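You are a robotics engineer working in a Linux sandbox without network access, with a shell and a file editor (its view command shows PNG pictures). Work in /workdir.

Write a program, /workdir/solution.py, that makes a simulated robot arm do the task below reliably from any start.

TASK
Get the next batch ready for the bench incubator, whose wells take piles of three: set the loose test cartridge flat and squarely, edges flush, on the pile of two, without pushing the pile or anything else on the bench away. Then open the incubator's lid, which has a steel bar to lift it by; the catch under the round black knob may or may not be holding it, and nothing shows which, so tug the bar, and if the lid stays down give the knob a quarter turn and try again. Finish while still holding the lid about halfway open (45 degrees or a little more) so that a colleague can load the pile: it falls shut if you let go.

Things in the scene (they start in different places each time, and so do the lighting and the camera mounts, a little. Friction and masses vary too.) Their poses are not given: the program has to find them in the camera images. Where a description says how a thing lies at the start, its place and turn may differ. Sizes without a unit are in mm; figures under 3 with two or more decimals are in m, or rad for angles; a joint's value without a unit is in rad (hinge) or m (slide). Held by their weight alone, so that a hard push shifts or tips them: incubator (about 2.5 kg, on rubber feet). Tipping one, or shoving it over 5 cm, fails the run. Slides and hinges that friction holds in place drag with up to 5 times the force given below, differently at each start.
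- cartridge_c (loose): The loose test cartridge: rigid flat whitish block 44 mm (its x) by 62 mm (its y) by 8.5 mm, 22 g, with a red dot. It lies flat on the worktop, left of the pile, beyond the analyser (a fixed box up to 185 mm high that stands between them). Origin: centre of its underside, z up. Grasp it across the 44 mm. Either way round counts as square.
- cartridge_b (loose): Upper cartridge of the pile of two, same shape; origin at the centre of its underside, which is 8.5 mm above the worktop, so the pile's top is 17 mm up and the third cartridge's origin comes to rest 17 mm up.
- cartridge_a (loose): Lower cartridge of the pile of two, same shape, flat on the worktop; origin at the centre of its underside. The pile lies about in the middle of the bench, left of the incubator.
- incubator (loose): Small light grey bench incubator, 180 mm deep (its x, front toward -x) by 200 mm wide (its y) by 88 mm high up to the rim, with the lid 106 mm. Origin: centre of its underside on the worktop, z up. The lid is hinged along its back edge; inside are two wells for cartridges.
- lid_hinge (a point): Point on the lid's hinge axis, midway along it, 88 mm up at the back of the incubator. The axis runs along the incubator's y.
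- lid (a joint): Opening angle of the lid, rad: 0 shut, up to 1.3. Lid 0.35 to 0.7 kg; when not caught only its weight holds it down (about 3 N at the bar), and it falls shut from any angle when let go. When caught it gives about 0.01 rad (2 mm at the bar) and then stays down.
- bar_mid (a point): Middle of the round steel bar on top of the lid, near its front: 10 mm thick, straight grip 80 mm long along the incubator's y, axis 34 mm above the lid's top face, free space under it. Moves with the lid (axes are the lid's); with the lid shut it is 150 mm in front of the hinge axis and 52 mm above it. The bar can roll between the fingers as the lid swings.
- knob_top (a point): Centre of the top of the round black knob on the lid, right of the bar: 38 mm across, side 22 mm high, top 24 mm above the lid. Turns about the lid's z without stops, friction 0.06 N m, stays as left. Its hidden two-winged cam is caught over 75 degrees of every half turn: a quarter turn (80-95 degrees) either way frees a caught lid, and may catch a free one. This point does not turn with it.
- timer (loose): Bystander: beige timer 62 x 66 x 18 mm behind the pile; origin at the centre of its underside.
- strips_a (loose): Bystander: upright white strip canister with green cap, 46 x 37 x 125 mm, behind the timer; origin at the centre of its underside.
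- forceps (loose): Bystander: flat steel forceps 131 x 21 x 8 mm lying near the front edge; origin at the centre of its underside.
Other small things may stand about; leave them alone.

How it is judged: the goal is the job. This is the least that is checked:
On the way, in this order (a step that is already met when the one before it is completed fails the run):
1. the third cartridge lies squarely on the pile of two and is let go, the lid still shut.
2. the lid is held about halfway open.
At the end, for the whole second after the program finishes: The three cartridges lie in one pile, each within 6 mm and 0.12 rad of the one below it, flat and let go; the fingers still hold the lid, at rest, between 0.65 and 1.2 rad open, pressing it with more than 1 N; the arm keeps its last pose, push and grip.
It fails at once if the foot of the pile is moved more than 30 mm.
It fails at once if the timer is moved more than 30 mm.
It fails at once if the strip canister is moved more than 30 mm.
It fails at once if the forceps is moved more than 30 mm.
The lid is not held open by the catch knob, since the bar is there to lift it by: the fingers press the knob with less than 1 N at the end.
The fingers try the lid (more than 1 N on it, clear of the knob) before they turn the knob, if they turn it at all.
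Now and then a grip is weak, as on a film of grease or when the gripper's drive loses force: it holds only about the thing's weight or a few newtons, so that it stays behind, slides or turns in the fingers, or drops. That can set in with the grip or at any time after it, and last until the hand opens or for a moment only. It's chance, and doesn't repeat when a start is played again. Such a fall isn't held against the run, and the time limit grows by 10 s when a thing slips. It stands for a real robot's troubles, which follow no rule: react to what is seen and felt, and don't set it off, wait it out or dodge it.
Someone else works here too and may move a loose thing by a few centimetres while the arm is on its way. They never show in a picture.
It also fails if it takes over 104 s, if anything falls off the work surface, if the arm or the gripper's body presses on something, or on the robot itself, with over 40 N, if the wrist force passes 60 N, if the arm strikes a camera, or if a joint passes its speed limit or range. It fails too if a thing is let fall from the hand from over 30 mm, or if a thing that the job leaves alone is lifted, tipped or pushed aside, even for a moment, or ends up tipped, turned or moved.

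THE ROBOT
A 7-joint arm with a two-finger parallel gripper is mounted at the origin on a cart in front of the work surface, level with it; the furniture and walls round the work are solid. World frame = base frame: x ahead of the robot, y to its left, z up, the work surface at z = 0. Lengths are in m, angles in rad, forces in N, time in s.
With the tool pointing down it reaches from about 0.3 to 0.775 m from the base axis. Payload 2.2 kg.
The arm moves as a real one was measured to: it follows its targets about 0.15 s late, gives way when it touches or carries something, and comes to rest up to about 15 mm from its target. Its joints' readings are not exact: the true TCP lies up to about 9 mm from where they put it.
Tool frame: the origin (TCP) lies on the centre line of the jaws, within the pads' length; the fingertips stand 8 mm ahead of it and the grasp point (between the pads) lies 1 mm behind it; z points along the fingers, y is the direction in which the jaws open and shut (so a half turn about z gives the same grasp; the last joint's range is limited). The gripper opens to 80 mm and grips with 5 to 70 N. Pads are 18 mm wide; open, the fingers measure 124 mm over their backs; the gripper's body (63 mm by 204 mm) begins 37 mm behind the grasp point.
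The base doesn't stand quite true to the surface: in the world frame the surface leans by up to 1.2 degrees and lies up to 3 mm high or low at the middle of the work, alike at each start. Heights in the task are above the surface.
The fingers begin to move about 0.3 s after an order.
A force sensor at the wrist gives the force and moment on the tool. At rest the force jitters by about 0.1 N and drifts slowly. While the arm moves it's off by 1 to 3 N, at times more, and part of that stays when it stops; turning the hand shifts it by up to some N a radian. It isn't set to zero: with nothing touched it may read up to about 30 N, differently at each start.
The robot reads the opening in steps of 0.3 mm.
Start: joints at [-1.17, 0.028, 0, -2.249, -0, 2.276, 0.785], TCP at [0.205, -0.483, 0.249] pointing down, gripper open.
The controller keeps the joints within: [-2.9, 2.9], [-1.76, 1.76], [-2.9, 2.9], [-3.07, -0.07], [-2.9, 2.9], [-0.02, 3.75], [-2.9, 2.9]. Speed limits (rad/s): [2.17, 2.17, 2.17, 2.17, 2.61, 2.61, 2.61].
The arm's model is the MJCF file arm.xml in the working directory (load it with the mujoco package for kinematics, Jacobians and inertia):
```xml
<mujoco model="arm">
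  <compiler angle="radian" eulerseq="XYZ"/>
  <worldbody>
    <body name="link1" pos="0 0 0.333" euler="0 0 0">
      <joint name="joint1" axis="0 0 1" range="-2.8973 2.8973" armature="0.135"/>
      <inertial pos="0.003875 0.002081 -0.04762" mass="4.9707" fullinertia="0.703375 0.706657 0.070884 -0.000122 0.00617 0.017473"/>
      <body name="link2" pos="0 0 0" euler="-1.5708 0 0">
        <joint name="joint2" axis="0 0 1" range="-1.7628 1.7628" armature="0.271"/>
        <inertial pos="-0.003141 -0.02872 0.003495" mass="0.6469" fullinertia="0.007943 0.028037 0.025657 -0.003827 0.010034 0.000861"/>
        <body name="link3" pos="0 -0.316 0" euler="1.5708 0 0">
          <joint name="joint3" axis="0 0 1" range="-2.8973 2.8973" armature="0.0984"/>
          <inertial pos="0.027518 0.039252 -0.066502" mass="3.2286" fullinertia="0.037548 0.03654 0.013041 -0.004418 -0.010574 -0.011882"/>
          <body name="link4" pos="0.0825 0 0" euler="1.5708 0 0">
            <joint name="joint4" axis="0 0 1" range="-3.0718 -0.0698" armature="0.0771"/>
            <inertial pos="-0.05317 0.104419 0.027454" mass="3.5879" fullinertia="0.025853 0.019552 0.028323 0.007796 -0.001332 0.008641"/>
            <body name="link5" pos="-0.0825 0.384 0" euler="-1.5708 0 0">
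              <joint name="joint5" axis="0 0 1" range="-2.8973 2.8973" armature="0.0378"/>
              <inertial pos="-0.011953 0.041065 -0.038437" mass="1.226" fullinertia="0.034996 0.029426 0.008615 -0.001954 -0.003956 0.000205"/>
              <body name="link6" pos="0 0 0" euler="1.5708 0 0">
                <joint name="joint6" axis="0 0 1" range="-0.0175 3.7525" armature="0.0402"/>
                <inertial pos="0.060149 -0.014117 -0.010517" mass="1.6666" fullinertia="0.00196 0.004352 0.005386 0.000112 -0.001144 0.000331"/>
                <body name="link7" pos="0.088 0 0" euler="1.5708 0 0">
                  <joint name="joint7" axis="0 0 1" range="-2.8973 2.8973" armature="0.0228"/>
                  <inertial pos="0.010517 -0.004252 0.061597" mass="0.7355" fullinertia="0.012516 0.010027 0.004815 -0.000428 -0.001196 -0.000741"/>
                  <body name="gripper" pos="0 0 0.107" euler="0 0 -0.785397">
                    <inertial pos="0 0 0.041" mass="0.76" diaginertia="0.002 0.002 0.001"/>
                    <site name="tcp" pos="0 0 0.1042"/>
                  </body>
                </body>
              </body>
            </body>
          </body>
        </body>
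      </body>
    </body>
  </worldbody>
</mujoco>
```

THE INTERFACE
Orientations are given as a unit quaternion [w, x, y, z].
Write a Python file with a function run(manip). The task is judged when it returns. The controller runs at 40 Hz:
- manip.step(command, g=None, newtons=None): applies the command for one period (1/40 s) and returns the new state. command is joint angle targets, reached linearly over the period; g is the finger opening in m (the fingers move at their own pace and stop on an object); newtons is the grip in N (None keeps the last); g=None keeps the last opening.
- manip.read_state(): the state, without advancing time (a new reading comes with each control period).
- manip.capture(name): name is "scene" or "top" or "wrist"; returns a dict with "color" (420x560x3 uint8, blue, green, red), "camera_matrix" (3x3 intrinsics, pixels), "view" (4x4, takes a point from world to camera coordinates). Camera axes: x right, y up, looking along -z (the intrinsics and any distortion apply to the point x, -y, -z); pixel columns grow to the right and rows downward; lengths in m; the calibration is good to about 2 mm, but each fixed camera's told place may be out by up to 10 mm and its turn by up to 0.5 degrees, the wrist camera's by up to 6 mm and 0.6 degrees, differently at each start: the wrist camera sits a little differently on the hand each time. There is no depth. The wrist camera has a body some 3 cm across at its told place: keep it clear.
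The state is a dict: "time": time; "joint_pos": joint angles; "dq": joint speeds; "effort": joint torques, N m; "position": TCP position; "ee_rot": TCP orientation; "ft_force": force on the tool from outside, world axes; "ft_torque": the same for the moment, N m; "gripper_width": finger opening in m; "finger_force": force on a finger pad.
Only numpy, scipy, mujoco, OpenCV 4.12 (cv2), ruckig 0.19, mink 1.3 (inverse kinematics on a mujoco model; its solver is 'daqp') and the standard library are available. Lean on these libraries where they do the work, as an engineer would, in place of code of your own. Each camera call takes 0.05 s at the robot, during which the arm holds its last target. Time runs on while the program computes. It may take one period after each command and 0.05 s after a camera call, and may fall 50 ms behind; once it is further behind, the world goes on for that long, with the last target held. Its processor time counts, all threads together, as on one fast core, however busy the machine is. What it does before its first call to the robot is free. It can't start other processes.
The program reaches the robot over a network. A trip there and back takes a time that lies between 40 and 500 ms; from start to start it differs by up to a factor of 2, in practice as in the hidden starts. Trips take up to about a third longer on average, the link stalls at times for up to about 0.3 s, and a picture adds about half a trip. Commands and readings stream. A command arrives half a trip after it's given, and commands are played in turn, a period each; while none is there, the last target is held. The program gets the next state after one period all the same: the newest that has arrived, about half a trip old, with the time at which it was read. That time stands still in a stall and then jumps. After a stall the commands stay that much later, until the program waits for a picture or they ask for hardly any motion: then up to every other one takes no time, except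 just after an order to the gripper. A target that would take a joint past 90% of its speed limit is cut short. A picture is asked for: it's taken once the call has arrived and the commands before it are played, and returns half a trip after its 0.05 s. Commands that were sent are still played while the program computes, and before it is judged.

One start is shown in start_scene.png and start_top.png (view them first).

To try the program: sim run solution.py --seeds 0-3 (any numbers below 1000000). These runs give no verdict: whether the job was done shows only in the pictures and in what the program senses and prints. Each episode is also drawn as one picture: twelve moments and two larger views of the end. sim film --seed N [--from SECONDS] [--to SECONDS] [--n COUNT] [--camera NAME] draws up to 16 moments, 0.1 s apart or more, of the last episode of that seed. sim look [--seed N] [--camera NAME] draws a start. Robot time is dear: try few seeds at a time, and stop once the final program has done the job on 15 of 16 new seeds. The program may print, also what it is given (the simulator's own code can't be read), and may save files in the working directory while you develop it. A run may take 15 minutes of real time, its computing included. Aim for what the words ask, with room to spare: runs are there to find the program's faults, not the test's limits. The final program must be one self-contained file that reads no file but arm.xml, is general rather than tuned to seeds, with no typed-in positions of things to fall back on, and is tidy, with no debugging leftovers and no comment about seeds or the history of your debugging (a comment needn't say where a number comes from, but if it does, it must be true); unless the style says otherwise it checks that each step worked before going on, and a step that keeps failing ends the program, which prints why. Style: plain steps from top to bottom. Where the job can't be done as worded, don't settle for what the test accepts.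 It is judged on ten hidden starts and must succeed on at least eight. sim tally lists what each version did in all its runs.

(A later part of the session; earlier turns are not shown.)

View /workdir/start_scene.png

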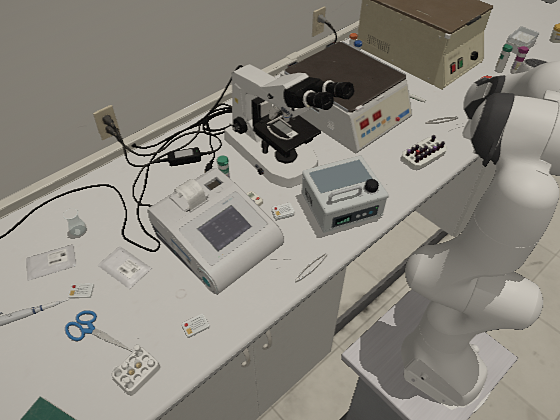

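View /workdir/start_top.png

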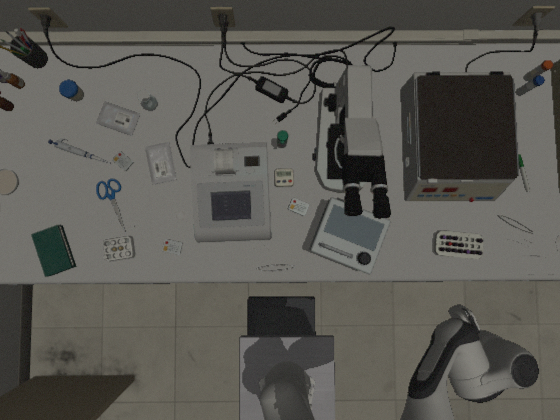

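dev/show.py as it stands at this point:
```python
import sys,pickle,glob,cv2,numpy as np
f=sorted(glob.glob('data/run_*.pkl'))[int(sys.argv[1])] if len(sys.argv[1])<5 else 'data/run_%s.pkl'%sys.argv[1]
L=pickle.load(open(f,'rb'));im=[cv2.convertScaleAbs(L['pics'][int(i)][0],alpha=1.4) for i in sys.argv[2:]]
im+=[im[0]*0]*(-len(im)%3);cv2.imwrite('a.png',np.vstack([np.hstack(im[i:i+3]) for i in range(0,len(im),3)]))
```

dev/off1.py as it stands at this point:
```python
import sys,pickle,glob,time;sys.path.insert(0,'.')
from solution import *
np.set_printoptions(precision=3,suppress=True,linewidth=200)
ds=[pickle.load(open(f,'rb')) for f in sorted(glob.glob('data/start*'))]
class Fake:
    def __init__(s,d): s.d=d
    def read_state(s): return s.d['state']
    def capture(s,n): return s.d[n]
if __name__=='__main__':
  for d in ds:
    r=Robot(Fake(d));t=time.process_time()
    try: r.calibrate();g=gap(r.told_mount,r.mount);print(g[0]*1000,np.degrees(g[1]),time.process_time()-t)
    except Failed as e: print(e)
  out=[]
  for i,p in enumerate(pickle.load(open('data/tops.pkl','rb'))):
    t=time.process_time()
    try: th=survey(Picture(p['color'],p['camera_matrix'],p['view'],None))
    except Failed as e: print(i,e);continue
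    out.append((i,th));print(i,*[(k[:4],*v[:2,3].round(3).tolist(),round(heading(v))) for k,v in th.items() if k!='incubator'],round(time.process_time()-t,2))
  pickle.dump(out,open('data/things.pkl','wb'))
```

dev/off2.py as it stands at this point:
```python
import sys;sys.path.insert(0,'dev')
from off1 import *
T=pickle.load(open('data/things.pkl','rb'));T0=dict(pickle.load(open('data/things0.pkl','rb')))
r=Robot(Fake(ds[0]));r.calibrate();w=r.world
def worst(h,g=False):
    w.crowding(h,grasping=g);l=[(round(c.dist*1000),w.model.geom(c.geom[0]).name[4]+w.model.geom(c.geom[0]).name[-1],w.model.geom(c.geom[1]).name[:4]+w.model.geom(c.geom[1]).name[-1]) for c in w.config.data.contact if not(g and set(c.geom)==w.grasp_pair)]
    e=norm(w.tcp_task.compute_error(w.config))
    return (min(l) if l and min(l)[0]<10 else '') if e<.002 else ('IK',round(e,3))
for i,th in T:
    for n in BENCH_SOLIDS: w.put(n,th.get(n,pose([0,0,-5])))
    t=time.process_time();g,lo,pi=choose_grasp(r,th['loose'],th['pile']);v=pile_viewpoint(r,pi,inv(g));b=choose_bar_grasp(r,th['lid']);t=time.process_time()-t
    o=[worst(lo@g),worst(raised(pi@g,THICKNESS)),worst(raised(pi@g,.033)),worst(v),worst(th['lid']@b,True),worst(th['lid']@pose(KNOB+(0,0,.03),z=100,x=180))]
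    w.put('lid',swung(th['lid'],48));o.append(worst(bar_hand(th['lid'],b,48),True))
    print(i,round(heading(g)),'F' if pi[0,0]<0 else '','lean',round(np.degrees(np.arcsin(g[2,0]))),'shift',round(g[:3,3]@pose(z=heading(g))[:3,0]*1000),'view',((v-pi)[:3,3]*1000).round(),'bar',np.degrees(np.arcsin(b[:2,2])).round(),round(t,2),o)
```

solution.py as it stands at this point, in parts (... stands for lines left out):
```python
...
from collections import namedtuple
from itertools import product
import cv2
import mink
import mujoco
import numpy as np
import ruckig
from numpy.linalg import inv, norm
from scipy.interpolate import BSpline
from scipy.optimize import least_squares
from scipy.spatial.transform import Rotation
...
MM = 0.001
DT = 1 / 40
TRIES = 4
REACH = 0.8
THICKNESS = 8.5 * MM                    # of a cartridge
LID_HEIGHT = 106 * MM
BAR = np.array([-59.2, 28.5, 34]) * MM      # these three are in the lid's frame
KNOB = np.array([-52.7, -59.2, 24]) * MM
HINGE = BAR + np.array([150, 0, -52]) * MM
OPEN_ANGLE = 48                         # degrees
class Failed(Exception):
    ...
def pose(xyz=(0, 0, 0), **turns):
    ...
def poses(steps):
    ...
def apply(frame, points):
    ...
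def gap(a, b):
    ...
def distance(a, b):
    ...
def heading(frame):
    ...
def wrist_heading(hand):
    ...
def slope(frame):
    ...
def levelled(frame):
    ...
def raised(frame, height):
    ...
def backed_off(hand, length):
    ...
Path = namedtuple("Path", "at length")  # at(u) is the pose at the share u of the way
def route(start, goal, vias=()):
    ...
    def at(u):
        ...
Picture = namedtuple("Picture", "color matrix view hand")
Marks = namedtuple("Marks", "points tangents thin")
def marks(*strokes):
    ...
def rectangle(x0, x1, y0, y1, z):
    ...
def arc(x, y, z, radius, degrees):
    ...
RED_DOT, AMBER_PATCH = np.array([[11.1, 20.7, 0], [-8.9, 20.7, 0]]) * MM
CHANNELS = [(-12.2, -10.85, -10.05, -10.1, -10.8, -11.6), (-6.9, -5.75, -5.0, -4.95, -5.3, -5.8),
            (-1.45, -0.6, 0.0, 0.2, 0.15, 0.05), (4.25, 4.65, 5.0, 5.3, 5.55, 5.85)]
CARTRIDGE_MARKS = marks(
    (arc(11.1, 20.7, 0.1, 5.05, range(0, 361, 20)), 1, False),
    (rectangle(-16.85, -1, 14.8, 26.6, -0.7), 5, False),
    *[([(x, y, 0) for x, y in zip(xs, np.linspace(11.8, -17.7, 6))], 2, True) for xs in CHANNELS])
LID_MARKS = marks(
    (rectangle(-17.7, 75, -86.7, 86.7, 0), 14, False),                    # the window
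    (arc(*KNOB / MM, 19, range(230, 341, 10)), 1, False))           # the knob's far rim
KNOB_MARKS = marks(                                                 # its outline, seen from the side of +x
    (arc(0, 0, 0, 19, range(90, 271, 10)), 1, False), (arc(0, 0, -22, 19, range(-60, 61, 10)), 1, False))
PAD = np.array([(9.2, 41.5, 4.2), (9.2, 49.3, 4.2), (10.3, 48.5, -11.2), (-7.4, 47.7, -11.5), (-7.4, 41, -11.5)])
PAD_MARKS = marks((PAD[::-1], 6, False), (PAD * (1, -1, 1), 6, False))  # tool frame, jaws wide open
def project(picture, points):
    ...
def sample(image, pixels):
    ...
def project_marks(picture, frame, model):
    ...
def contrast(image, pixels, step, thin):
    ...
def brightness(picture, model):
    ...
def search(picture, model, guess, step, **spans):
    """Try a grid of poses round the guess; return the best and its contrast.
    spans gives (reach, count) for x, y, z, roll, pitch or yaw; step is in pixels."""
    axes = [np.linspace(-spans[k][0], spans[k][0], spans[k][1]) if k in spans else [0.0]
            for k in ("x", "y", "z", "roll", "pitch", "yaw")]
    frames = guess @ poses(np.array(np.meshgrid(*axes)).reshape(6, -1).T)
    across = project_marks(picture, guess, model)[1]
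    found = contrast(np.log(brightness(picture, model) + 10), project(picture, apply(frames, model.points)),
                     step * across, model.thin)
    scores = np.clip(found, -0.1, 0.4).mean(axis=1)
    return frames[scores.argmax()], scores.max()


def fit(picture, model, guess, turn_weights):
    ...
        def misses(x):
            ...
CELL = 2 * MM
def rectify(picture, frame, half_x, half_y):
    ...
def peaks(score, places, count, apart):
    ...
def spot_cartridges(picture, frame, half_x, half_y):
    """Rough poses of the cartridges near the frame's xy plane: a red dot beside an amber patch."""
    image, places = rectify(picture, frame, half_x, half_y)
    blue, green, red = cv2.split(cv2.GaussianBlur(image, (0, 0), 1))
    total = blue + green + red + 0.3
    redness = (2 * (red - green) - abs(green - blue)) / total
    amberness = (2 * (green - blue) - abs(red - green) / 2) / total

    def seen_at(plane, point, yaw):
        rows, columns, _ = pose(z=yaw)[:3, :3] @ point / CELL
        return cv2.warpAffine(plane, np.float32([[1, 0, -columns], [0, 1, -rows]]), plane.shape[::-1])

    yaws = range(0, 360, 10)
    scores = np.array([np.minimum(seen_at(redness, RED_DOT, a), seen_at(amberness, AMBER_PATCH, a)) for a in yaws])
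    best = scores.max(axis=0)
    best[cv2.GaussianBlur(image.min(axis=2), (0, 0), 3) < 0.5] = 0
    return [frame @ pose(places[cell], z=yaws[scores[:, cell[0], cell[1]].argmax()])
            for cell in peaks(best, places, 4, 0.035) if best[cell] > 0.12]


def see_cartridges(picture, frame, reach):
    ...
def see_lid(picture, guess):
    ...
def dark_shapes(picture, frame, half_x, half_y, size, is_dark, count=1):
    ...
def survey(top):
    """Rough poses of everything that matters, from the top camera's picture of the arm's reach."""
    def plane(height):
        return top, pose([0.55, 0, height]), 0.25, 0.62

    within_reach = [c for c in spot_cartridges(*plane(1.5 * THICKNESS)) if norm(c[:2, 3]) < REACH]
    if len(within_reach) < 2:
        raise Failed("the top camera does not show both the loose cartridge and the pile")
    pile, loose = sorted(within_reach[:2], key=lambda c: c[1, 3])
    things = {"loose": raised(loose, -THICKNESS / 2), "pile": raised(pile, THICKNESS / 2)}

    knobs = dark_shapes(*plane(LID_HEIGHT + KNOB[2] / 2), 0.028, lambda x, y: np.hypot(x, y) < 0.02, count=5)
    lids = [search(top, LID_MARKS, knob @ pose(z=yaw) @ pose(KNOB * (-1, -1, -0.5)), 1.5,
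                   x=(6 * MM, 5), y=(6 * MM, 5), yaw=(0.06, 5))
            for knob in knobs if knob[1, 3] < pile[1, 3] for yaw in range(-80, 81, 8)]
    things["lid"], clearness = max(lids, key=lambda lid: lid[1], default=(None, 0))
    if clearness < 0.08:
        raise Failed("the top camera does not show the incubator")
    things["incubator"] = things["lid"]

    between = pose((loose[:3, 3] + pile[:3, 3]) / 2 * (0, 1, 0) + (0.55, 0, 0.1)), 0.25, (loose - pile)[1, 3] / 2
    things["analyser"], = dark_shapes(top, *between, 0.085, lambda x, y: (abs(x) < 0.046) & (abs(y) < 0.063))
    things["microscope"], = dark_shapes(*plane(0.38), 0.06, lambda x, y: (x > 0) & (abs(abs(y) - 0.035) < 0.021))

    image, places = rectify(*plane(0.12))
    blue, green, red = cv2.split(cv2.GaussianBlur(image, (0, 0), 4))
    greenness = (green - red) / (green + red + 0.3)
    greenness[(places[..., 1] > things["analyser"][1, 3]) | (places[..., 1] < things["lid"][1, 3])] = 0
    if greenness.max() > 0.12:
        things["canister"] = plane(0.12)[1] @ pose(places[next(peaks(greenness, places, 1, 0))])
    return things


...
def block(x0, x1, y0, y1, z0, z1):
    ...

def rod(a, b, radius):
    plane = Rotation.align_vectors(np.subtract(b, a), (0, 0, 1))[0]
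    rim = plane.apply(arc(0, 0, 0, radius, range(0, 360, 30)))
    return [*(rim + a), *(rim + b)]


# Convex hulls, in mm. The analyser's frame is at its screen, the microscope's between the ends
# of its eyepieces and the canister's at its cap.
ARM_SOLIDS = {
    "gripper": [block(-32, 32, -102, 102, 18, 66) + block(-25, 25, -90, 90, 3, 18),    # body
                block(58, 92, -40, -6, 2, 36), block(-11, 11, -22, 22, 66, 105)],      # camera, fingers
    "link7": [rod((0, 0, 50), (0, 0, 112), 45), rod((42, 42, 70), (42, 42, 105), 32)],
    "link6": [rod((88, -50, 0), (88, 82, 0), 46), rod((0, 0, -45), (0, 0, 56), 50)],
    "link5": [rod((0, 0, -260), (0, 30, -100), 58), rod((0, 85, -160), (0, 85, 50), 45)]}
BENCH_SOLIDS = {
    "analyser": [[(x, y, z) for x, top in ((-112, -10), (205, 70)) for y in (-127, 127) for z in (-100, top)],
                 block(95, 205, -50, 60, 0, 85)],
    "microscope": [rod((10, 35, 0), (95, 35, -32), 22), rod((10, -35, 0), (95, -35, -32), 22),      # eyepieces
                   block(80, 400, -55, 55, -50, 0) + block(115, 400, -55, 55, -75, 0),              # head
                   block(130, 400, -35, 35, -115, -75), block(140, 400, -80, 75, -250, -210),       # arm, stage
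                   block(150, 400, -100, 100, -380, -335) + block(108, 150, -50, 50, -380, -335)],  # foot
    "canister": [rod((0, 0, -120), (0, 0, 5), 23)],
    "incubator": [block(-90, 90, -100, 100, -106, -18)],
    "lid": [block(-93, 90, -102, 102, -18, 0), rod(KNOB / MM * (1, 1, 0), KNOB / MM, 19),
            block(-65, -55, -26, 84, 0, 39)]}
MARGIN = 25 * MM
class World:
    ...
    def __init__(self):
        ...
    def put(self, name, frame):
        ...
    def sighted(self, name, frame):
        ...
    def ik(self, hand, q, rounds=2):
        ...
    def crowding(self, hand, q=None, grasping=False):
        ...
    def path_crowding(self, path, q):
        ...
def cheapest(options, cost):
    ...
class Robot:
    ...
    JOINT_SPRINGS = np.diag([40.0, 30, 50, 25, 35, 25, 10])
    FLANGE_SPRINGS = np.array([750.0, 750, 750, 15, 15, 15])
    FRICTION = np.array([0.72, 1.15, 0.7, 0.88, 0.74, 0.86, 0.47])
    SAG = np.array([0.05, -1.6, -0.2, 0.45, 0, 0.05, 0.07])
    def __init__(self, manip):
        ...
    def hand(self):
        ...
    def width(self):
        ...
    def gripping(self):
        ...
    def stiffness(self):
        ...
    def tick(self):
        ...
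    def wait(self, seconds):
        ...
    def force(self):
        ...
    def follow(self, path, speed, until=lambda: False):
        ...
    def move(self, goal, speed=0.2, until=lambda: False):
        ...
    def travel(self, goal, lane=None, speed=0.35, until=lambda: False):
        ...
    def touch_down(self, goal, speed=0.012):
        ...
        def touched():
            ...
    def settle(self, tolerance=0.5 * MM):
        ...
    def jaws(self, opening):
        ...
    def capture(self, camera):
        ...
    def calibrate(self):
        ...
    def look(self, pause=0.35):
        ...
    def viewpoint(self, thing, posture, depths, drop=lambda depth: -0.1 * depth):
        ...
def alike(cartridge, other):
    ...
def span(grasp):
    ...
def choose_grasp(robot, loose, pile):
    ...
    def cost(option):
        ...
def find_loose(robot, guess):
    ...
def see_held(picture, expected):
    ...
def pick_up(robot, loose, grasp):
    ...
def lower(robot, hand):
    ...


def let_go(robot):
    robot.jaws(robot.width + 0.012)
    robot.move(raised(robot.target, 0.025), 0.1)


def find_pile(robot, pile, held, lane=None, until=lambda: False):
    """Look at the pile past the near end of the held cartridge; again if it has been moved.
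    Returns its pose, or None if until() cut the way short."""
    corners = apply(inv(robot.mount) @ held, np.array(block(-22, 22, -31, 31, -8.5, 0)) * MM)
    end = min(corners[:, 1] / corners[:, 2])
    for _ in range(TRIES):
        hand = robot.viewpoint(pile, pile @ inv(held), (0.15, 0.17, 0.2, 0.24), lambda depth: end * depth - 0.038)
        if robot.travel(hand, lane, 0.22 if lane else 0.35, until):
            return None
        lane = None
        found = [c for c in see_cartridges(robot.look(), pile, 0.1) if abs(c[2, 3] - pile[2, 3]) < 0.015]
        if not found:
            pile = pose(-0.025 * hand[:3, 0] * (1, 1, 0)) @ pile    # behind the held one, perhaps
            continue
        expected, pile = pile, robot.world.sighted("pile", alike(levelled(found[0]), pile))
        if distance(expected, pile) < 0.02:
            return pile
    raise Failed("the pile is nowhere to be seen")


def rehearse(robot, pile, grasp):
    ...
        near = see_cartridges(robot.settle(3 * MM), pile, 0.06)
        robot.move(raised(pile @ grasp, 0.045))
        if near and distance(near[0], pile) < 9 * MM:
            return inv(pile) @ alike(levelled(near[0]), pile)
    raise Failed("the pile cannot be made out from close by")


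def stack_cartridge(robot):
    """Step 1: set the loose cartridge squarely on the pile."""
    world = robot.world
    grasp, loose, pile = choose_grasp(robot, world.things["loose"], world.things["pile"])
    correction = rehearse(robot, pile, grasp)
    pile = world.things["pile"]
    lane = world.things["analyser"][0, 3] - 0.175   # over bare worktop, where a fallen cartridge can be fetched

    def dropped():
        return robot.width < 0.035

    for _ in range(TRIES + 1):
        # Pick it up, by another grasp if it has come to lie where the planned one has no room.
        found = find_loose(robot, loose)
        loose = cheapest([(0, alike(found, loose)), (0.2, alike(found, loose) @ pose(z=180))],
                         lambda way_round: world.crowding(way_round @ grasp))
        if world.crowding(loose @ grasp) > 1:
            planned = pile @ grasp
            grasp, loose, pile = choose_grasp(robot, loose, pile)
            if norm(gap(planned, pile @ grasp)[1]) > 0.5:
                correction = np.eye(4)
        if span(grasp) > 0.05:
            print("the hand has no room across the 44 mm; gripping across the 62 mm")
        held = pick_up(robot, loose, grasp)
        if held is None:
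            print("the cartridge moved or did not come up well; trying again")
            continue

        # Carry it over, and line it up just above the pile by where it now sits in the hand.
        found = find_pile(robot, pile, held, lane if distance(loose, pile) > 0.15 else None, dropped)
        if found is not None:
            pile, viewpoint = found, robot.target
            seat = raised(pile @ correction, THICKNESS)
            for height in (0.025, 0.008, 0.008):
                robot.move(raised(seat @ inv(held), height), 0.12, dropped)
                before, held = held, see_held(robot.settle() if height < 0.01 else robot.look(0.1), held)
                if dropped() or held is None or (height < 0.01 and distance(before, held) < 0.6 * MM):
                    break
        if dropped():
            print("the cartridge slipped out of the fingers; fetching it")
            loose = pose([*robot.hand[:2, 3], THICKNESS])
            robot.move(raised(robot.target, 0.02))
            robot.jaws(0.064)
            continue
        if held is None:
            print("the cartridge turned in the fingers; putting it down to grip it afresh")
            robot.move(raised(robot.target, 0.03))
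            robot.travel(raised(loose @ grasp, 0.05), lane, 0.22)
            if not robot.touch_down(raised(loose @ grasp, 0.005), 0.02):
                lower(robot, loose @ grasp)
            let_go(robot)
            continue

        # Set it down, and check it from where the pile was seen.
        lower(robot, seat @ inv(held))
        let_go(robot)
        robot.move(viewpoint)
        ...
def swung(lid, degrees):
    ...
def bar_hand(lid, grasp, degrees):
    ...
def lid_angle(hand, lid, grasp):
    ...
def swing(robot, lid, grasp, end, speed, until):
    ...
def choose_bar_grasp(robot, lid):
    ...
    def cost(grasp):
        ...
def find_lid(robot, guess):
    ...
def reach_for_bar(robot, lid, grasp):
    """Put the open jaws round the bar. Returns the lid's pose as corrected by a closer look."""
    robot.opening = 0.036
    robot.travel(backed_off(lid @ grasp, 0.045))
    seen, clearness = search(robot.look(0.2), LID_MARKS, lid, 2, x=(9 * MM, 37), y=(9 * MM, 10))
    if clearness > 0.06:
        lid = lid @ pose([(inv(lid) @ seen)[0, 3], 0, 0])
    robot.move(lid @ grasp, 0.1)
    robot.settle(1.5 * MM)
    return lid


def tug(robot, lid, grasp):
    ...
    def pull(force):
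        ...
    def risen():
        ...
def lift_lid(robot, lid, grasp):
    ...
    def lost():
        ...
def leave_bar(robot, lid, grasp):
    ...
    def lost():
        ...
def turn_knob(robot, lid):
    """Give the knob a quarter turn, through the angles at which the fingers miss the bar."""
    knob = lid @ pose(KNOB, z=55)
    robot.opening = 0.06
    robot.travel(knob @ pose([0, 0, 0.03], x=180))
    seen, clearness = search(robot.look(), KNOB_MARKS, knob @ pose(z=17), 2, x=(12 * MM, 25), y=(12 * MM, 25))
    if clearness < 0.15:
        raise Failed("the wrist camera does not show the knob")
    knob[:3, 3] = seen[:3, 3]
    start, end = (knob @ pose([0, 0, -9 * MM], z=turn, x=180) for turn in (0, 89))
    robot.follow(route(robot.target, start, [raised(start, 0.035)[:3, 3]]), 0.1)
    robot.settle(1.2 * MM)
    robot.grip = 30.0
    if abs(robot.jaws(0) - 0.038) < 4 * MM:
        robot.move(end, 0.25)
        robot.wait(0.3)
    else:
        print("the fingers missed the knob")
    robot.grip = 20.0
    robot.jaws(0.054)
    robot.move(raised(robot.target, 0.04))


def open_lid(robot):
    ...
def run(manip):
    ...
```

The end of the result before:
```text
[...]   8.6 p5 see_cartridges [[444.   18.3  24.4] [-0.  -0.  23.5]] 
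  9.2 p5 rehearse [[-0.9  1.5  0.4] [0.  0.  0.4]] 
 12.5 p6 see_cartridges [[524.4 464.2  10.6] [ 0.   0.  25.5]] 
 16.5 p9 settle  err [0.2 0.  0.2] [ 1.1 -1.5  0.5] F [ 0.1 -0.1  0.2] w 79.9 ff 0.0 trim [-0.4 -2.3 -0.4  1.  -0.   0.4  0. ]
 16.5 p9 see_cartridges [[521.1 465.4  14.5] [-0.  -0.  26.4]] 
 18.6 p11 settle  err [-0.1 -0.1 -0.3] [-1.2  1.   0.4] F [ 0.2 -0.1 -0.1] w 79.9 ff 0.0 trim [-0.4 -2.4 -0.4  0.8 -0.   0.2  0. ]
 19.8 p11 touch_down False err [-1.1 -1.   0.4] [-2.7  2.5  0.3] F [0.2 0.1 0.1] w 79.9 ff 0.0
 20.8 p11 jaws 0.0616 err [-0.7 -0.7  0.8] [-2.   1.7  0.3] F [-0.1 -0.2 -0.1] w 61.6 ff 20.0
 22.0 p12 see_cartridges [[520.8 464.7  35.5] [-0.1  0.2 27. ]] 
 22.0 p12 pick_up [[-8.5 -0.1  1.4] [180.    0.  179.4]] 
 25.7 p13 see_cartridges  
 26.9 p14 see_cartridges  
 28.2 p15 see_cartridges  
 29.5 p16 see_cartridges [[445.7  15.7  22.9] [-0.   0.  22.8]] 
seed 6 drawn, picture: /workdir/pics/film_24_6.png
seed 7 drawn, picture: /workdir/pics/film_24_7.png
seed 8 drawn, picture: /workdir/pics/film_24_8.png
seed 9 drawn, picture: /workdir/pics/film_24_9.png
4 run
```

```bash
cd /workdir; python3 - <<'E'
import pickle,numpy as np
from scipy.spatial.transform import Rotation as R
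np.set_printoptions(precision=1,suppress=True)
for f,ii in(('1799221267768',(2,13,18,19,28,34,35,41,44)),('1799221194261',(2,13,14,15,16))):
    L=pickle.load(open('data/run_%s.pkl'%f,'rb'))
    for i in ii: h=L['pics'][i][3];print(i,h[:3,3]*1000,R.from_matrix(h[:3,:3]).as_euler('xyz',degrees=True))
E
python3 dev/show.py 1799221267768 41 44 38; mv a.png b.png; python3 dev/show.py 1799221194261 2 5 13 14 15 16; python3 -c "
import cv2,numpy as np;cv2.imwrite('a.png',np.vstack([cv2.imread('a.png'),cv2.imread('b.png')]))"
```

View /workdir/a.png

```text
2 [532.3 -63.7 117.5] [-179.9   -0.2   89.7]
13 [537.4 -79.3  90. ] [179.9  15.3  91.5]
18 [536.4 -76.4  93.3] [179.7  14.8  91.4]
19 [481.  -84.5 162.9] [179.8   0.   92.9]
28 [536.5 -61.7 132.5] [-180.     0.    92.6]
34 [536.2 -61.9 133.1] [179.9   0.1  92.5]
35 [ 429.7 -235.   284. ] [164.7  -0.2  83.6]
41 [ 463.6 -298.9  170.7] [180.   -0.1  48.5]
44 [ 470.8 -300.4  131.1] [-179.9   -0.    48.3]
2 [439.1  48.6 118.2] [ 179.8   -0.3 -160.2]
13 [449.3  43.4 102.2] [ 179.9   -0.2 -157.3]
14 [456.7  48.9 130.8] [ 179.9   -0.1 -157.5]
15 [479.8  58.7 126.5] [ 180.    -0.1 -157.5]
16 [502.9  68.3 126.3] [ 180.    -0.1 -157.4]
```

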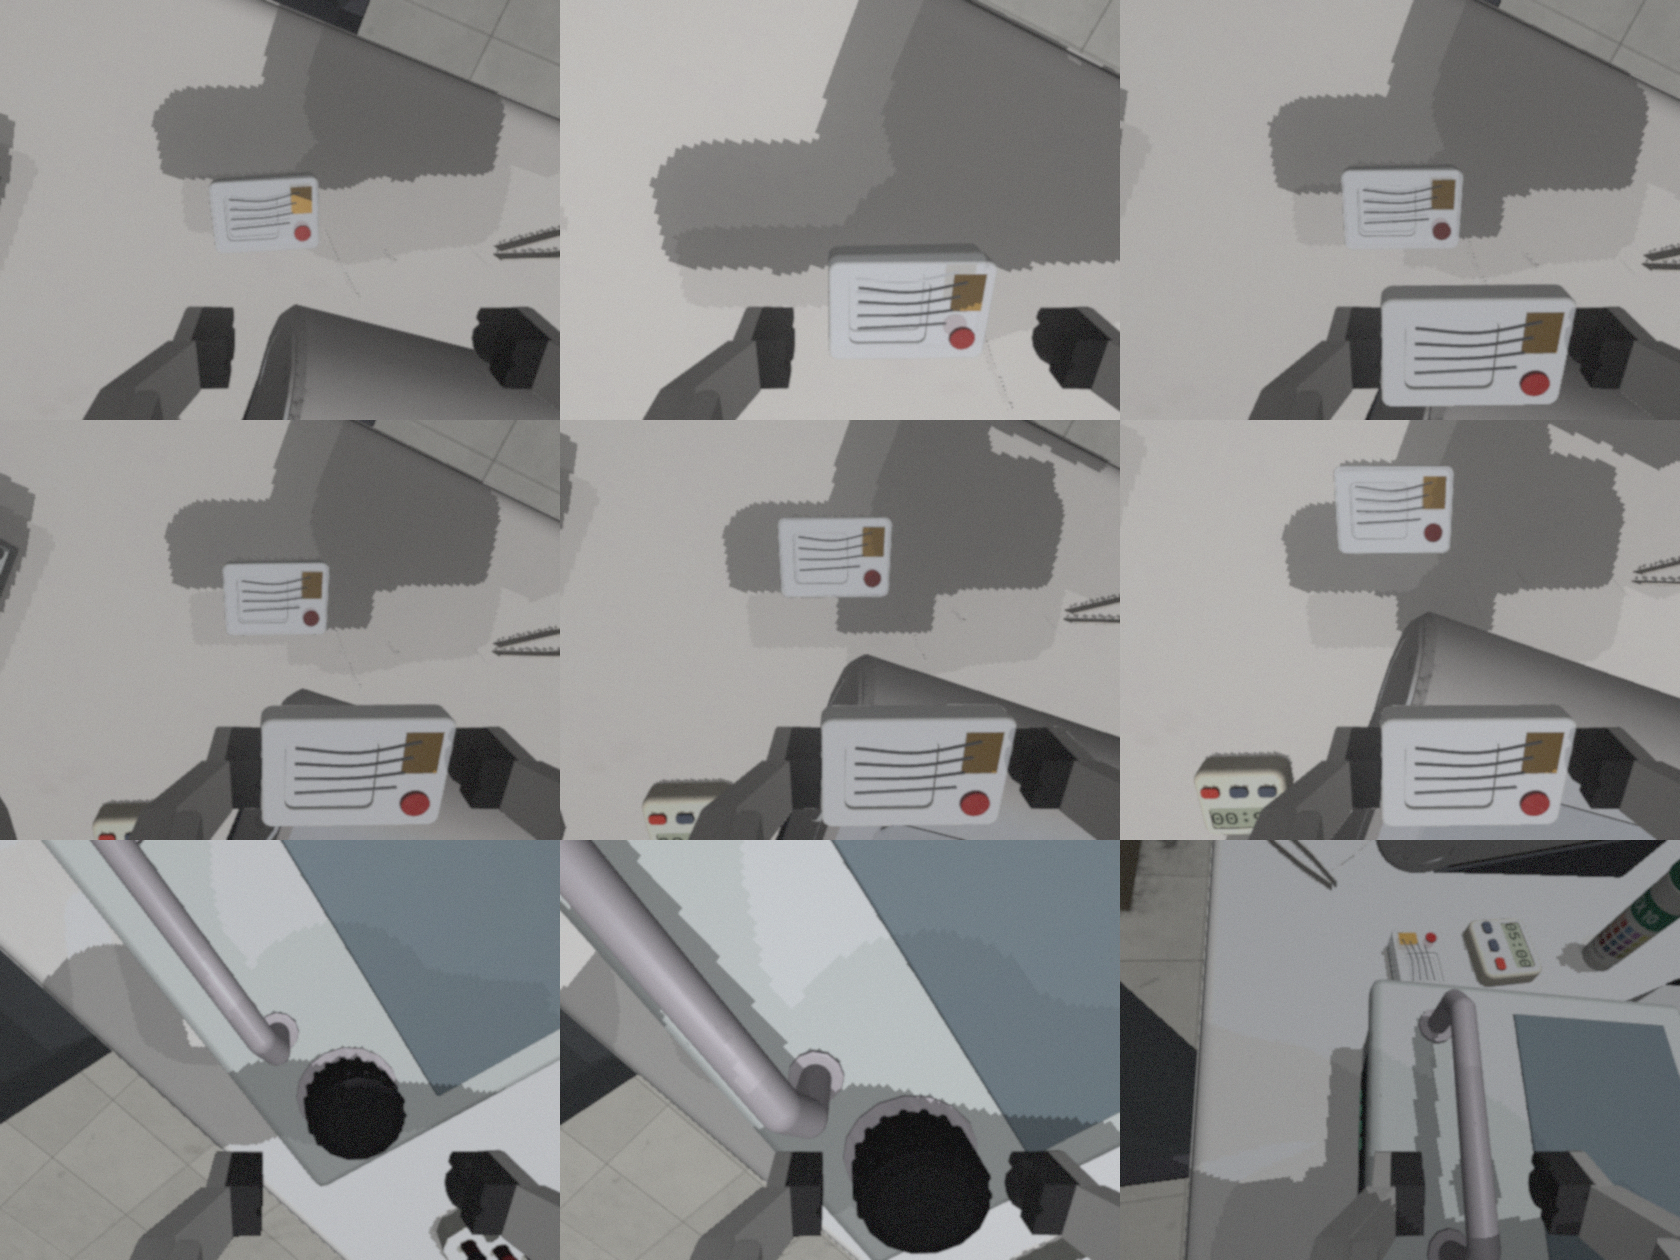

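```bash
cd /workdir; cat > dev/an8.py <<'E'
import sys;sys.path.insert(0,'dev')
from off1 import *
import solution as S,re
pk=S.peaks
def spy(score,places,count,apart):
    l=list(pk(score,places,count,apart));print('   peaks',[(round(float(score[c]),3),(places[c][:2]*1000).round().tolist()) for c in l]);return l
S.peaks=spy
L=pickle.load(open('data/run_1799221194261.pkl','rb'))
for i in(2,13,14,15,16): print(i,[f[:3,3] for f in see_cartridges(Picture(*L['pics'][i]),pose([.445,.017,.024],z=23),.1)])
p=L['pics'][14][0];print(p[198,311],p[165,312],p[180,250],np.median(p,(0,1)))
E
python3 dev/an8.py
```

```text
   peaks [(0.172, [2.0, 0.0]), (0.007, [6.0, 36.0]), (0.007, [62.0, -44.0]), (0.007, [-78.0, 48.0])]
2 [array([0.445, 0.017, 0.024])]
   peaks [(0.118, [-4.0, 0.0]), (0.025, [68.0, 98.0]), (0.023, [64.0, 62.0]), (0.013, [98.0, 78.0])]
13 []
   peaks [(0.108, [0.0, 0.0]), (0.009, [6.0, 44.0]), (0.009, [-90.0, 26.0]), (0.009, [-90.0, 62.0])]
14 []
   peaks [(0.118, [2.0, -2.0]), (0.005, [-74.0, 32.0]), (0.004, [-100.0, 76.0]), (0.004, [0.0, 46.0])]
15 []
   peaks [(0.136, [0.0, -2.0]), (0.007, [-70.0, 20.0]), (0.006, [-48.0, 52.0]), (0.005, [-92.0, 54.0])]
16 [array([0.446, 0.016, 0.023])]
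[45 44 65] [46 59 69] [95 93 93] [112. 113. 114.]
```

```bash
cd /workdir; mkdir -p looks2; for s in $(seq 200 319); do f=$(sim look --seed $s --camera top | awk '{print $2}'); mv $f looks2/$s.png; done
python3 - <<'E'
import sys;sys.path.insert(0,'dev')
from off1 import *
tops=pickle.load(open('data/tops.pkl','rb'))[:74];ref=tops[0];sift=cv2.SIFT_create(contrastThreshold=.01);k0,d0=sift.detectAndCompute(ref['color'],None)
for f in sorted(glob.glob('looks2/*')):
    im=cv2.imread(f);k,d=sift.detectAndCompute(im,None);mm=[a for a,b in cv2.BFMatcher().knnMatch(d,d0,2) if a.distance<.75*b.distance]
    H,_=cv2.findHomography(np.float32([k[a.queryIdx].pt for a in mm]),np.float32([k0[a.trainIdx].pt for a in mm]),cv2.RANSAC,1.5)
    tops.append(dict(ref,color=im,camera_matrix=inv(H)@ref['camera_matrix']))
pickle.dump(tops,open('data/tops.pkl','wb'))
E
sed -i 's/if best\[cell\] > 0.12\]/if best[cell] > 0.04]/' solution.py
cat > dev/an9.py <<'E'
import sys;sys.path.insert(0,'dev')
from off1 import *
import solution as S
pk=S.peaks;rec=[];se=S.search;cl=[]
def spy(score,places,count,apart):
    l=list(pk(score,places,count,apart))
    if count==4: rec.append([(round(float(score[c]),3),(places[c][:2]+[.55,0]).round(2).tolist()) for c in l if norm(places[c][:2]+[.55,0])<.8])
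    return l
def sp2(*a,**k): r=se(*a,**k);cl.append((r[1],r[0]));return r
S.peaks=spy;S.search=sp2;out=[];rows=[]
for i,p in enumerate(pickle.load(open('data/tops.pkl','rb'))):
    cl.clear()
    try: th=survey(Picture(p['color'],p['camera_matrix'],p['view'],None))
    except Failed as e: print(i,e,rec[-1]);continue
    out.append((i,th));r=rec[-1];best=max(c for c,f in cl);other=max([c for c,f in cl if distance(f,th['lid'])>.03],default=0)
    rows.append([r[1][0],r[2][0] if len(r)>2 else 0,best,other,*th['analyser'][:2,3],*th['microscope'][:2,3],*th['lid'][:2,3],heading(th['lid']),*th['pile'][:2,3],*th['loose'][:2,3]])
    if len(r)>2 and r[1][0]<2*r[2][0] or best<1.5*other: print(i,r,best,other)
print(np.min(rows,0),np.max(rows,0),sep='\n');pickle.dump(out,open('data/things.pkl','wb'));print([i for i,t in out if 'canister' not in t])
E
python3 dev/an9.py
```

```text
Traceback (most recent call last):
  File "/workdir/dev/an9.py", line 13, in <module>
    try: th=survey(Picture(p['color'],p['camera_matrix'],p['view'],None))
            ~~~~~~^^^^^^^^^^^^^^^^^^^^^^^^^^^^^^^^^^^^^^^^^^^^^^^^^^^^^^^
  File "/workdir/solution.py", line 330, in survey
    things["canister"] = plane(0.12)[1] @ pose(places[next(peaks(greenness, places, 1, 0))])
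                                                      ~~~~^^^^^^^^^^^^^^^^^^^^^^^^^^^^^^^^
TypeError: 'list' object is not an iterator
```

```bash
cd /workdir; sed -i 's/^    return l$/    return iter(l)/' dev/an9.py; python3 dev/an9.py
```

```text
0 [(0.25, [0.43, 0.01]), (0.248, [0.49, 0.4])] 0.33445093 0.2964002
4 [(0.349, [0.53, -0.09]), (0.289, [0.39, 0.46])] 0.21580617 0.18344167
86 [(0.19, [0.44, 0.02]), (0.188, [0.47, 0.38])] 0.25780833 0.17318569
87 [(0.268, [0.41, -0.11]), (0.205, [0.43, 0.44])] 0.24471374 0.16942608
93 [(0.241, [0.45, 0.41]), (0.221, [0.46, 0.09])] 0.21870913 0.17539999
158 [(0.334, [0.42, 0.44]), (0.327, [0.5, -0.04])] 0.24483865 0.17263606
176 [(0.347, [0.55, -0.04]), (0.335, [0.4, 0.29])] 0.19277398 0.17646493
178 [(0.201, [0.45, 0.08]), (0.194, [0.39, 0.35])] 0.3287802 0.21986571
189 [(0.28, [0.66, -0.03]), (0.224, [0.45, 0.43])] 0.21695684 0.1597851
[  0.138   0.      0.193   0.096   0.574   0.17    0.52   -0.196   0.434  -0.367 -41.719   0.404  -0.152   0.378   0.266]
[ 0.335  0.084  0.399  0.296  0.598  0.19   0.548 -0.174  0.551 -0.143  3.438  0.658  0.118  0.614  0.48 ]
[2, 10, 78, 132, 170, 174]
```

```bash
cd /workdir; python3 - <<'E'
s=open('/workdir/solution.py').read()
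def rep(a,b,n=1):
    global s
    assert s.count(a)==n,(s.count(a),a)
    s=s.replace(a,b)
rep("scores = np.clip(found, -0.1, 0.4).mean(axis=1)","scores = np.tanh(found / 0.2).mean(axis=1)")
rep("return the best and its contrast.","return the best and how clearly its marks show (up to 1).")
rep("clearness < 0.08","clearness < 0.3");rep("clearness > 0.06","clearness > 0.15");rep("clearness < 0.15","clearness < 0.4")
a=s.index('def find_pile');b=s.index('def stack_cartridge')
s=s[:a]+'''def pile_viewpoint(robot, pile, grasp):
    """A pose of the hand, in the pile's frame, that shows the pile past the end of the held cartridge."""
    corners = apply(inv(grasp @ robot.mount), np.array(block(-22, 22, -31, 31, -8.5, 0)) * MM)
    end = min(corners[:, 1] / corners[:, 2])
    return inv(pile) @ robot.viewpoint(pile, pile @ grasp, (0.15, 0.17, 0.2, 0.24), lambda depth: end * depth - 0.038)


def find_pile(robot, pile, viewpoint, lane=None, until=lambda: False):
    """Look at the pile, and again if it was not where it was thought to be.
    Returns its pose, or None if until() cut the way short."""
    for _ in range(TRIES):
        if robot.travel(pile @ viewpoint, lane, 0.22 if lane else 0.35, until):
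            return None
        lane = None
        found = [c for c in see_cartridges(robot.look(), pile, 0.1) if abs(c[2, 3] - pile[2, 3]) < 0.018]
        if not found:
            pile = pose(-0.025 * robot.target[:3, 0] * (1, 1, 0)) @ pile    # behind the held one, perhaps
            continue
        expected, pile = pile, robot.world.sighted("pile", alike(levelled(found[0]), pile))
        if distance(expected, pile) < 0.025:
            return pile
    raise Failed("the pile is nowhere to be seen")


def rehearse(robot, pile, grasp):
    """With the hand empty, see the pile from where it will be seen with the cartridge held, then from
    just above the place of setting down. The difference takes out the errors of the joints' readings.
    Returns the viewpoint, and the correction for what is seen from it."""
    robot.opening = 0.08
    for _ in range(TRIES):
        viewpoint = pile_viewpoint(robot, pile, grasp)
        pile = find_pile(robot, pile, viewpoint)
        robot.follow(route(robot.target, raised(pile @ grasp, 0.022), [raised(pile @ grasp, 0.05)[:3, 3]]), 0.2)
        near = see_cartridges(robot.settle(4 * MM), pile, 0.06)
        robot.move(raised(pile @ grasp, 0.045))
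        if near and distance(near[0], pile) < 9 * MM:
            return viewpoint, inv(pile) @ alike(levelled(near[0]), pile)
    raise Failed("the pile cannot be made out from close by")


'''+s[b:]
rep("    correction = rehearse(robot, pile, grasp)","    viewpoint, correction = rehearse(robot, pile, grasp)")
rep('''            planned = pile @ grasp
            grasp, loose, pile = choose_grasp(robot, loose, pile)
            if norm(gap(planned, pile @ grasp)[1]) > 0.5:
                correction = np.eye(4)
''','''            planned = pile @ grasp
            grasp, loose, pile = choose_grasp(robot, loose, pile)
            if norm(gap(planned, pile @ grasp)[1]) > 0.01 or distance(planned, pile @ grasp) > 0.01:
                viewpoint, correction = rehearse(robot, pile, grasp)
                pile = world.things["pile"]
                continue
''')
rep("find_pile(robot, pile, held, lane if","find_pile(robot, pile, viewpoint, lane if")
rep("pile, viewpoint = found, robot.target","pile, seen_from = found, robot.target");rep("robot.move(viewpoint)","robot.move(seen_from)")
open('/workdir/solution.py','w').write(s)
E
python3 dev/an9.py; sed -i 's/v=pile_viewpoint(r,pi,inv(g))/v=pi@pile_viewpoint(r,pi,g)/' dev/off2.py; python3 dev/off2.py > dev/plan.txt; awk '{print $2}' dev/plan.txt | sort | uniq -c; grep -c " F " dev/plan.txt; grep "(-[0-9]*, '..', '\(anal\|incu\|lid\|cani\|micr[345]\)\|IK" dev/plan.txt | cut -c1-220
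```

```text
0 [(0.25, [0.43, 0.01]), (0.248, [0.49, 0.4])] 0.7993152 0.784938
89 [(0.258, [0.6, -0.03]), (0.234, [0.51, 0.42])] 0.7627667 0.5087292
93 [(0.241, [0.45, 0.41]), (0.221, [0.46, 0.09])] 0.6243051 0.45371723
176 [(0.347, [0.55, -0.04]), (0.335, [0.4, 0.29])] 0.6946809 0.49797645
178 [(0.201, [0.45, 0.08]), (0.194, [0.39, 0.35])] 0.89858407 0.6084627
[  0.138   0.      0.624   0.248   0.574   0.17    0.52   -0.196   0.434  -0.367 -41.719   0.404  -0.152   0.378   0.266]
[ 0.335  0.084  0.976  0.785  0.598  0.19   0.548 -0.174  0.551 -0.143  3.438  0.658  0.118  0.614  0.48 ]
[2, 10, 78, 132, 170, 174]
      9 0
     23 180
    162 90
40
6 90  lean 0 shift 16 view [ 25.   1. 101.] bar [ 9. 28.] 0.7 [(-15, 'p0', 'anal0'), (7, 'p1', 'anal0'), '', '', '', '', (-1, 'p0', 'micr2')]
7 90 F lean 0 shift -16 view [-52.  41.  91.] bar [ 8. 38.] 0.7 ['', (-18, 'p0', 'lid00'), (-17, 'p0', 'lid00'), '', '', '', (-2, 'p0', 'lid00')]
8 180  lean 0 shift 8 view [-10.  23. 100.] bar [18. 28.] 0.55 ['', '', '', '', '', '', (-2, 'p0', 'lid00')]
13 90  lean 22 shift 0 view [-24. -42.  81.] bar [ 9. 28.] 0.41 ['', ('IK', np.float64(0.004)), '', '', '', '', (6, 'p0', 'lid00')]
17 180  lean -22 shift 8 view [-66.  38. 117.] bar [ 0. 28.] 0.7 [('IK', np.float64(0.003)), (-6, 'p2', 'micr5'), (-2, 'p1', 'lid00'), '', '', '', '']
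19 90 F lean 12 shift -8 view [-25.  56. 144.] bar [ 0. 38.] 0.7 [(-5, 'p0', 'anal0'), '', '', '', '', '', (6, 'p0', 'lid00')]
21 90  lean -12 shift 16 view [29. -7. 63.] bar [10. -0.] 0.23 ['', ('IK', np.float64(0.002)), '', '', '', '', '']
33 90  lean 22 shift 0 view [-53. -42.  93.] bar [10. -0.] 0.15 [('IK', np.float64(0.005)), '', '', '', '', '', '']
36 180  lean 0 shift -8 view [ 27.  21. 109.] bar [10. -0.] 0.58 ['', (-10, 'p0', 'anal0'), (-10, 'p0', 'anal0'), '', '', '', '']
38 0  lean 22 shift -8 view [-61. -36.  43.] bar [18. 28.] 0.65 ['', '', '', '', '', '', (-2, 'p0', 'lid00')]
39 180 F lean -12 shift 8 view [-10. -13.  67.] bar [10. -0.] 0.48 [('IK', np.float64(0.005)), '', (3, '60', 'micr0'), '', '', '', '']
44 90  lean 22 shift 0 view [  1. -49.  81.] bar [18. 28.] 0.37 ['', '', '', '', '', '', (-2, 'p0', 'lid00')]
48 180  lean 0 shift 8 view [-4. 29. 75.] bar [10. -0.] 0.45 ['', (-16, 'p0', 'anal0'), (-6, 'p0', 'anal0'), '', '', '', '']
52 90  lean -12 shift 0 view [  2. -31.  77.] bar [10. -0.] 0.52 [(-1, 'p0', 'anal0'), '', '', '', '', '', '']
53 90 F lean 0 shift 8 view [-27.   1. 141.] bar [10. -0.] 0.57 ['', (4, 'p0', 'micr4'), (-7, 'p0', 'micr4'), '', '', '', '']
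57 90  lean 12 shift 0 view [ 18. -38.  85.] bar [36. 15.] 0.42 ['', '', '', '', ('IK', np.float64(0.029)), '', (-14, 'p0', 'micr1')]
62 90 F lean -22 shift 16 view [-24.   9.  65.] bar [10. -0.] 0.54 ['', ('IK', np.float64(0.002)), '', '', '', '', '']
68 180  lean 12 shift 8 view [ -9.  24. 137.] bar [ 0. 38.] 0.76 [(-7, 'p0', 'anal0'), (-4, '70', 'micr4'), (-27, 'p0', 'micr4'), '', '', '', (6, 'p0', 'lid00')]
85 90  lean -22 shift 16 view [ 48.  58. 118.] bar [ 0. 15.] 0.65 [(-12, 'p0', 'anal0'), (4, 'p1', 'anal0'), (-8, 'p0', 'micr4'), '', '', '', '']
86 90  lean 0 shift -16 view [ 46. -55.  72.] bar [ -0. -38.] 0.68 ['', (-19, 'p0', 'anal0'), (-14, 'p0', 'anal0'), '', '', (6, '60', 'micr1'), (1, 'p0', 'micr2')]
92 90  lean 12 shift 0 view [-11. -44.  71.] bar [18. 28.] 0.35 ['', '', '', '', '', '', (-2, 'p0', 'lid00')]
105 0 F lean 0 shift 8 view [19. 22. 75.] bar [ 0. 38.] 0.68 [(-13, 'p0', 'anal0'), '', '', '', '', '', (6, 'p0', 'lid00')]
109 0 F lean -12 shift 8 view [-25.  21.  99.] bar [ 0. 15.] 0.46 ['', (-30, 'p0', 'anal0'), (-30, 'p0', 'anal0'), '', '', '', '']
116 90  lean 0 shift -16 view [ 33. -47. 120.] bar [ 0. 38.] 0.48 ['', (-4, 'p0', 'anal0'), (-4, 'p0', 'anal0'), '', '', '', (3, 'p1', 'micr0')]
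117 90 F lean -22 shift 16 view [-23. -16.  77.] bar [10. -0.] 0.31 ['', (-2, 'p0', 'anal0'), (-2, 'p0', 'anal0'), '', '', '', '']
120 0  lean 22 shift 8 view [-28.   5. 136.] bar [  0. -28.] 0.51 [('IK', np.float64(0.002)), ('IK', np.float64(0.005)), ('IK', np.float64(0.003)), '', '', '', (7, 'p0', 'micr2')]
126 90  lean 22 shift 16 view [-59.  -3.  85.] bar [10. -0.] 0.26 ['', '', '', ('IK', np.float64(0.004)), '', '', '']
130 90  lean 0 shift 0 view [ 34.  -9. 110.] bar [ 0. 28.] 0.47 ['', (-6, 'p0', 'anal0'), (-6, 'p0', 'anal0'), '', '', '', '']
131 90  lean 0 shift 0 view [ 19.  35. 143.] bar [ -0. -38.] 0.51 ['', (-9, 'p0', 'cani0'), (-9, 'p0', 'cani0'), '', '', '', (-9, 'p0', 'micr2')]
134 90 F lean 0 shift -8 view [-25.  25.  97.] bar [ 0. 28.] 0.49 ['', (-5, 'p1', 'cani0'), (-5, 'p1', 'cani0'), '', '', '', '']
136 90 F lean 0 shift -8 view [-29.  18. 152.] bar [10. -0.] 0.33 ['', (-2, 'p1', 'cani0'), (-2, 'p1', 'cani0'), '', '', '', '']
138 0 F lean -12 shift 8 view [-25.  21.  99.] bar [ 0. 15.] 0.45 [(-6, 'p0', 'anal0'), (-10, 'p0', 'anal0'), (-10, 'p0', 'anal0'), '', '', '', '']
142 90  lean -12 shift 8 view [ 32.  33. 136.] bar [ 0. 15.] 0.48 [(-13, 'p0', 'anal0'), (3, 'p1', 'anal0'), (7, 'p0', 'micr4'), '', '', '', '']
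143 90  lean 0 shift 16 view [ 25. -28.  58.] bar [ -0. -38.] 0.46 [(-14, 'p0', 'anal0'), '', '', '', '', '', (6, 'p0', 'lid00')]
160 90 F lean 0 shift 16 view [ 6. 29. 62.] bar [ 9. 28.] 0.47 [(-35, 'p0', 'anal0'), (-10, 'p1', 'lid00'), (9, 'p1', 'lid22'), '', '', '', (4, 'p1', 'micr1')]
161 180  lean -12 shift 8 view [ 1. 25. 77.] bar [18. 28.] 0.47 [('IK', np.float64(0.002)), '', (8, 'p0', 'lid00'), '', '', '', (-2, 'p0', 'lid00')]
163 90 F lean 22 shift 16 view [-14.  35. 134.] bar [10. 15.] 0.51 [(-10, '70', 'anal0'), (-2, 'p0', 'micr4'), (-19, 'p0', 'micr4'), '', '', '', '']
164 90 F lean 0 shift 16 view [-25.  -1. 101.] bar [ 0. 15.] 0.45 ['', (-19, 'p0', 'cani0'), (-19, 'p0', 'cani0'), '', '', '', '']
173 90 F lean 0 shift 0 view [-20.  29. 110.] bar [16. 38.] 0.25 ['', '', '', '', '', '', (-10, 'p0', 'lid00')]
174 180  lean -22 shift 8 view [13. 22. 65.] bar [20. -0.] 0.48 [('IK', np.float64(0.003)), ('IK', np.float64(0.003)), (3, 'p0', 'lid00'), '', '', '', '']
175 90  lean -12 shift 16 view [ 18. -17.  78.] bar [ 9. 28.] 0.47 ['', (-3, 'p1', 'anal0'), (1, 'p1', 'anal0'), '', '', '', (3, 'p0', 'micr2')]
176 90 F lean 0 shift -16 view [-44.  49.  91.] bar [ 0. 28.] 0.46 [(-16, 'p0', 'anal0'), '', '', '', '', '', (8, '71', 'micr1')]
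178 90  lean 0 shift -16 view [ -5. -58. 120.] bar [  0. -28.] 0.47 ['', (-15, 'p0', 'anal0'), (-8, 'p0', 'anal0'), '', '', '', '']
181 90  lean 12 shift 0 view [ 25. -34.  85.] bar [16. 38.] 0.25 ['', '', '', '', '', '', (-10, 'p0', 'lid00')]
185 90  lean 0 shift -16 view [ 12. -71.  72.] bar [ -0. -38.] 0.47 ['', (-4, 'p0', 'anal0'), (-4, 'p0', 'anal0'), '', '', '', (-7, 'p0', 'micr2')]
188 90  lean 12 shift 16 view [ 15. -32.  59.] bar [10. 15.] 0.47 [(-7, 'p0', 'anal0'), (9, 'p1', 'anal0'), '', '', '', '', '']
189 180 F lean 22 shift -8 view [-57. -35.  93.] bar [ 0. 28.] 0.49 ['', (-17, 'p0', 'anal0'), (-17, 'p0', 'anal0'), '', '', '', (6, '71', 'micr1')]
193 90  lean 0 shift -16 view [ 48. -33. 120.] bar [33. 28.] 0.48 ['', (-18, 'p0', 'anal0'), (-13, 'p0', 'anal0'), '', ('IK', np.float64(0.007)), '', ('IK', np.float64(0.004))]
```

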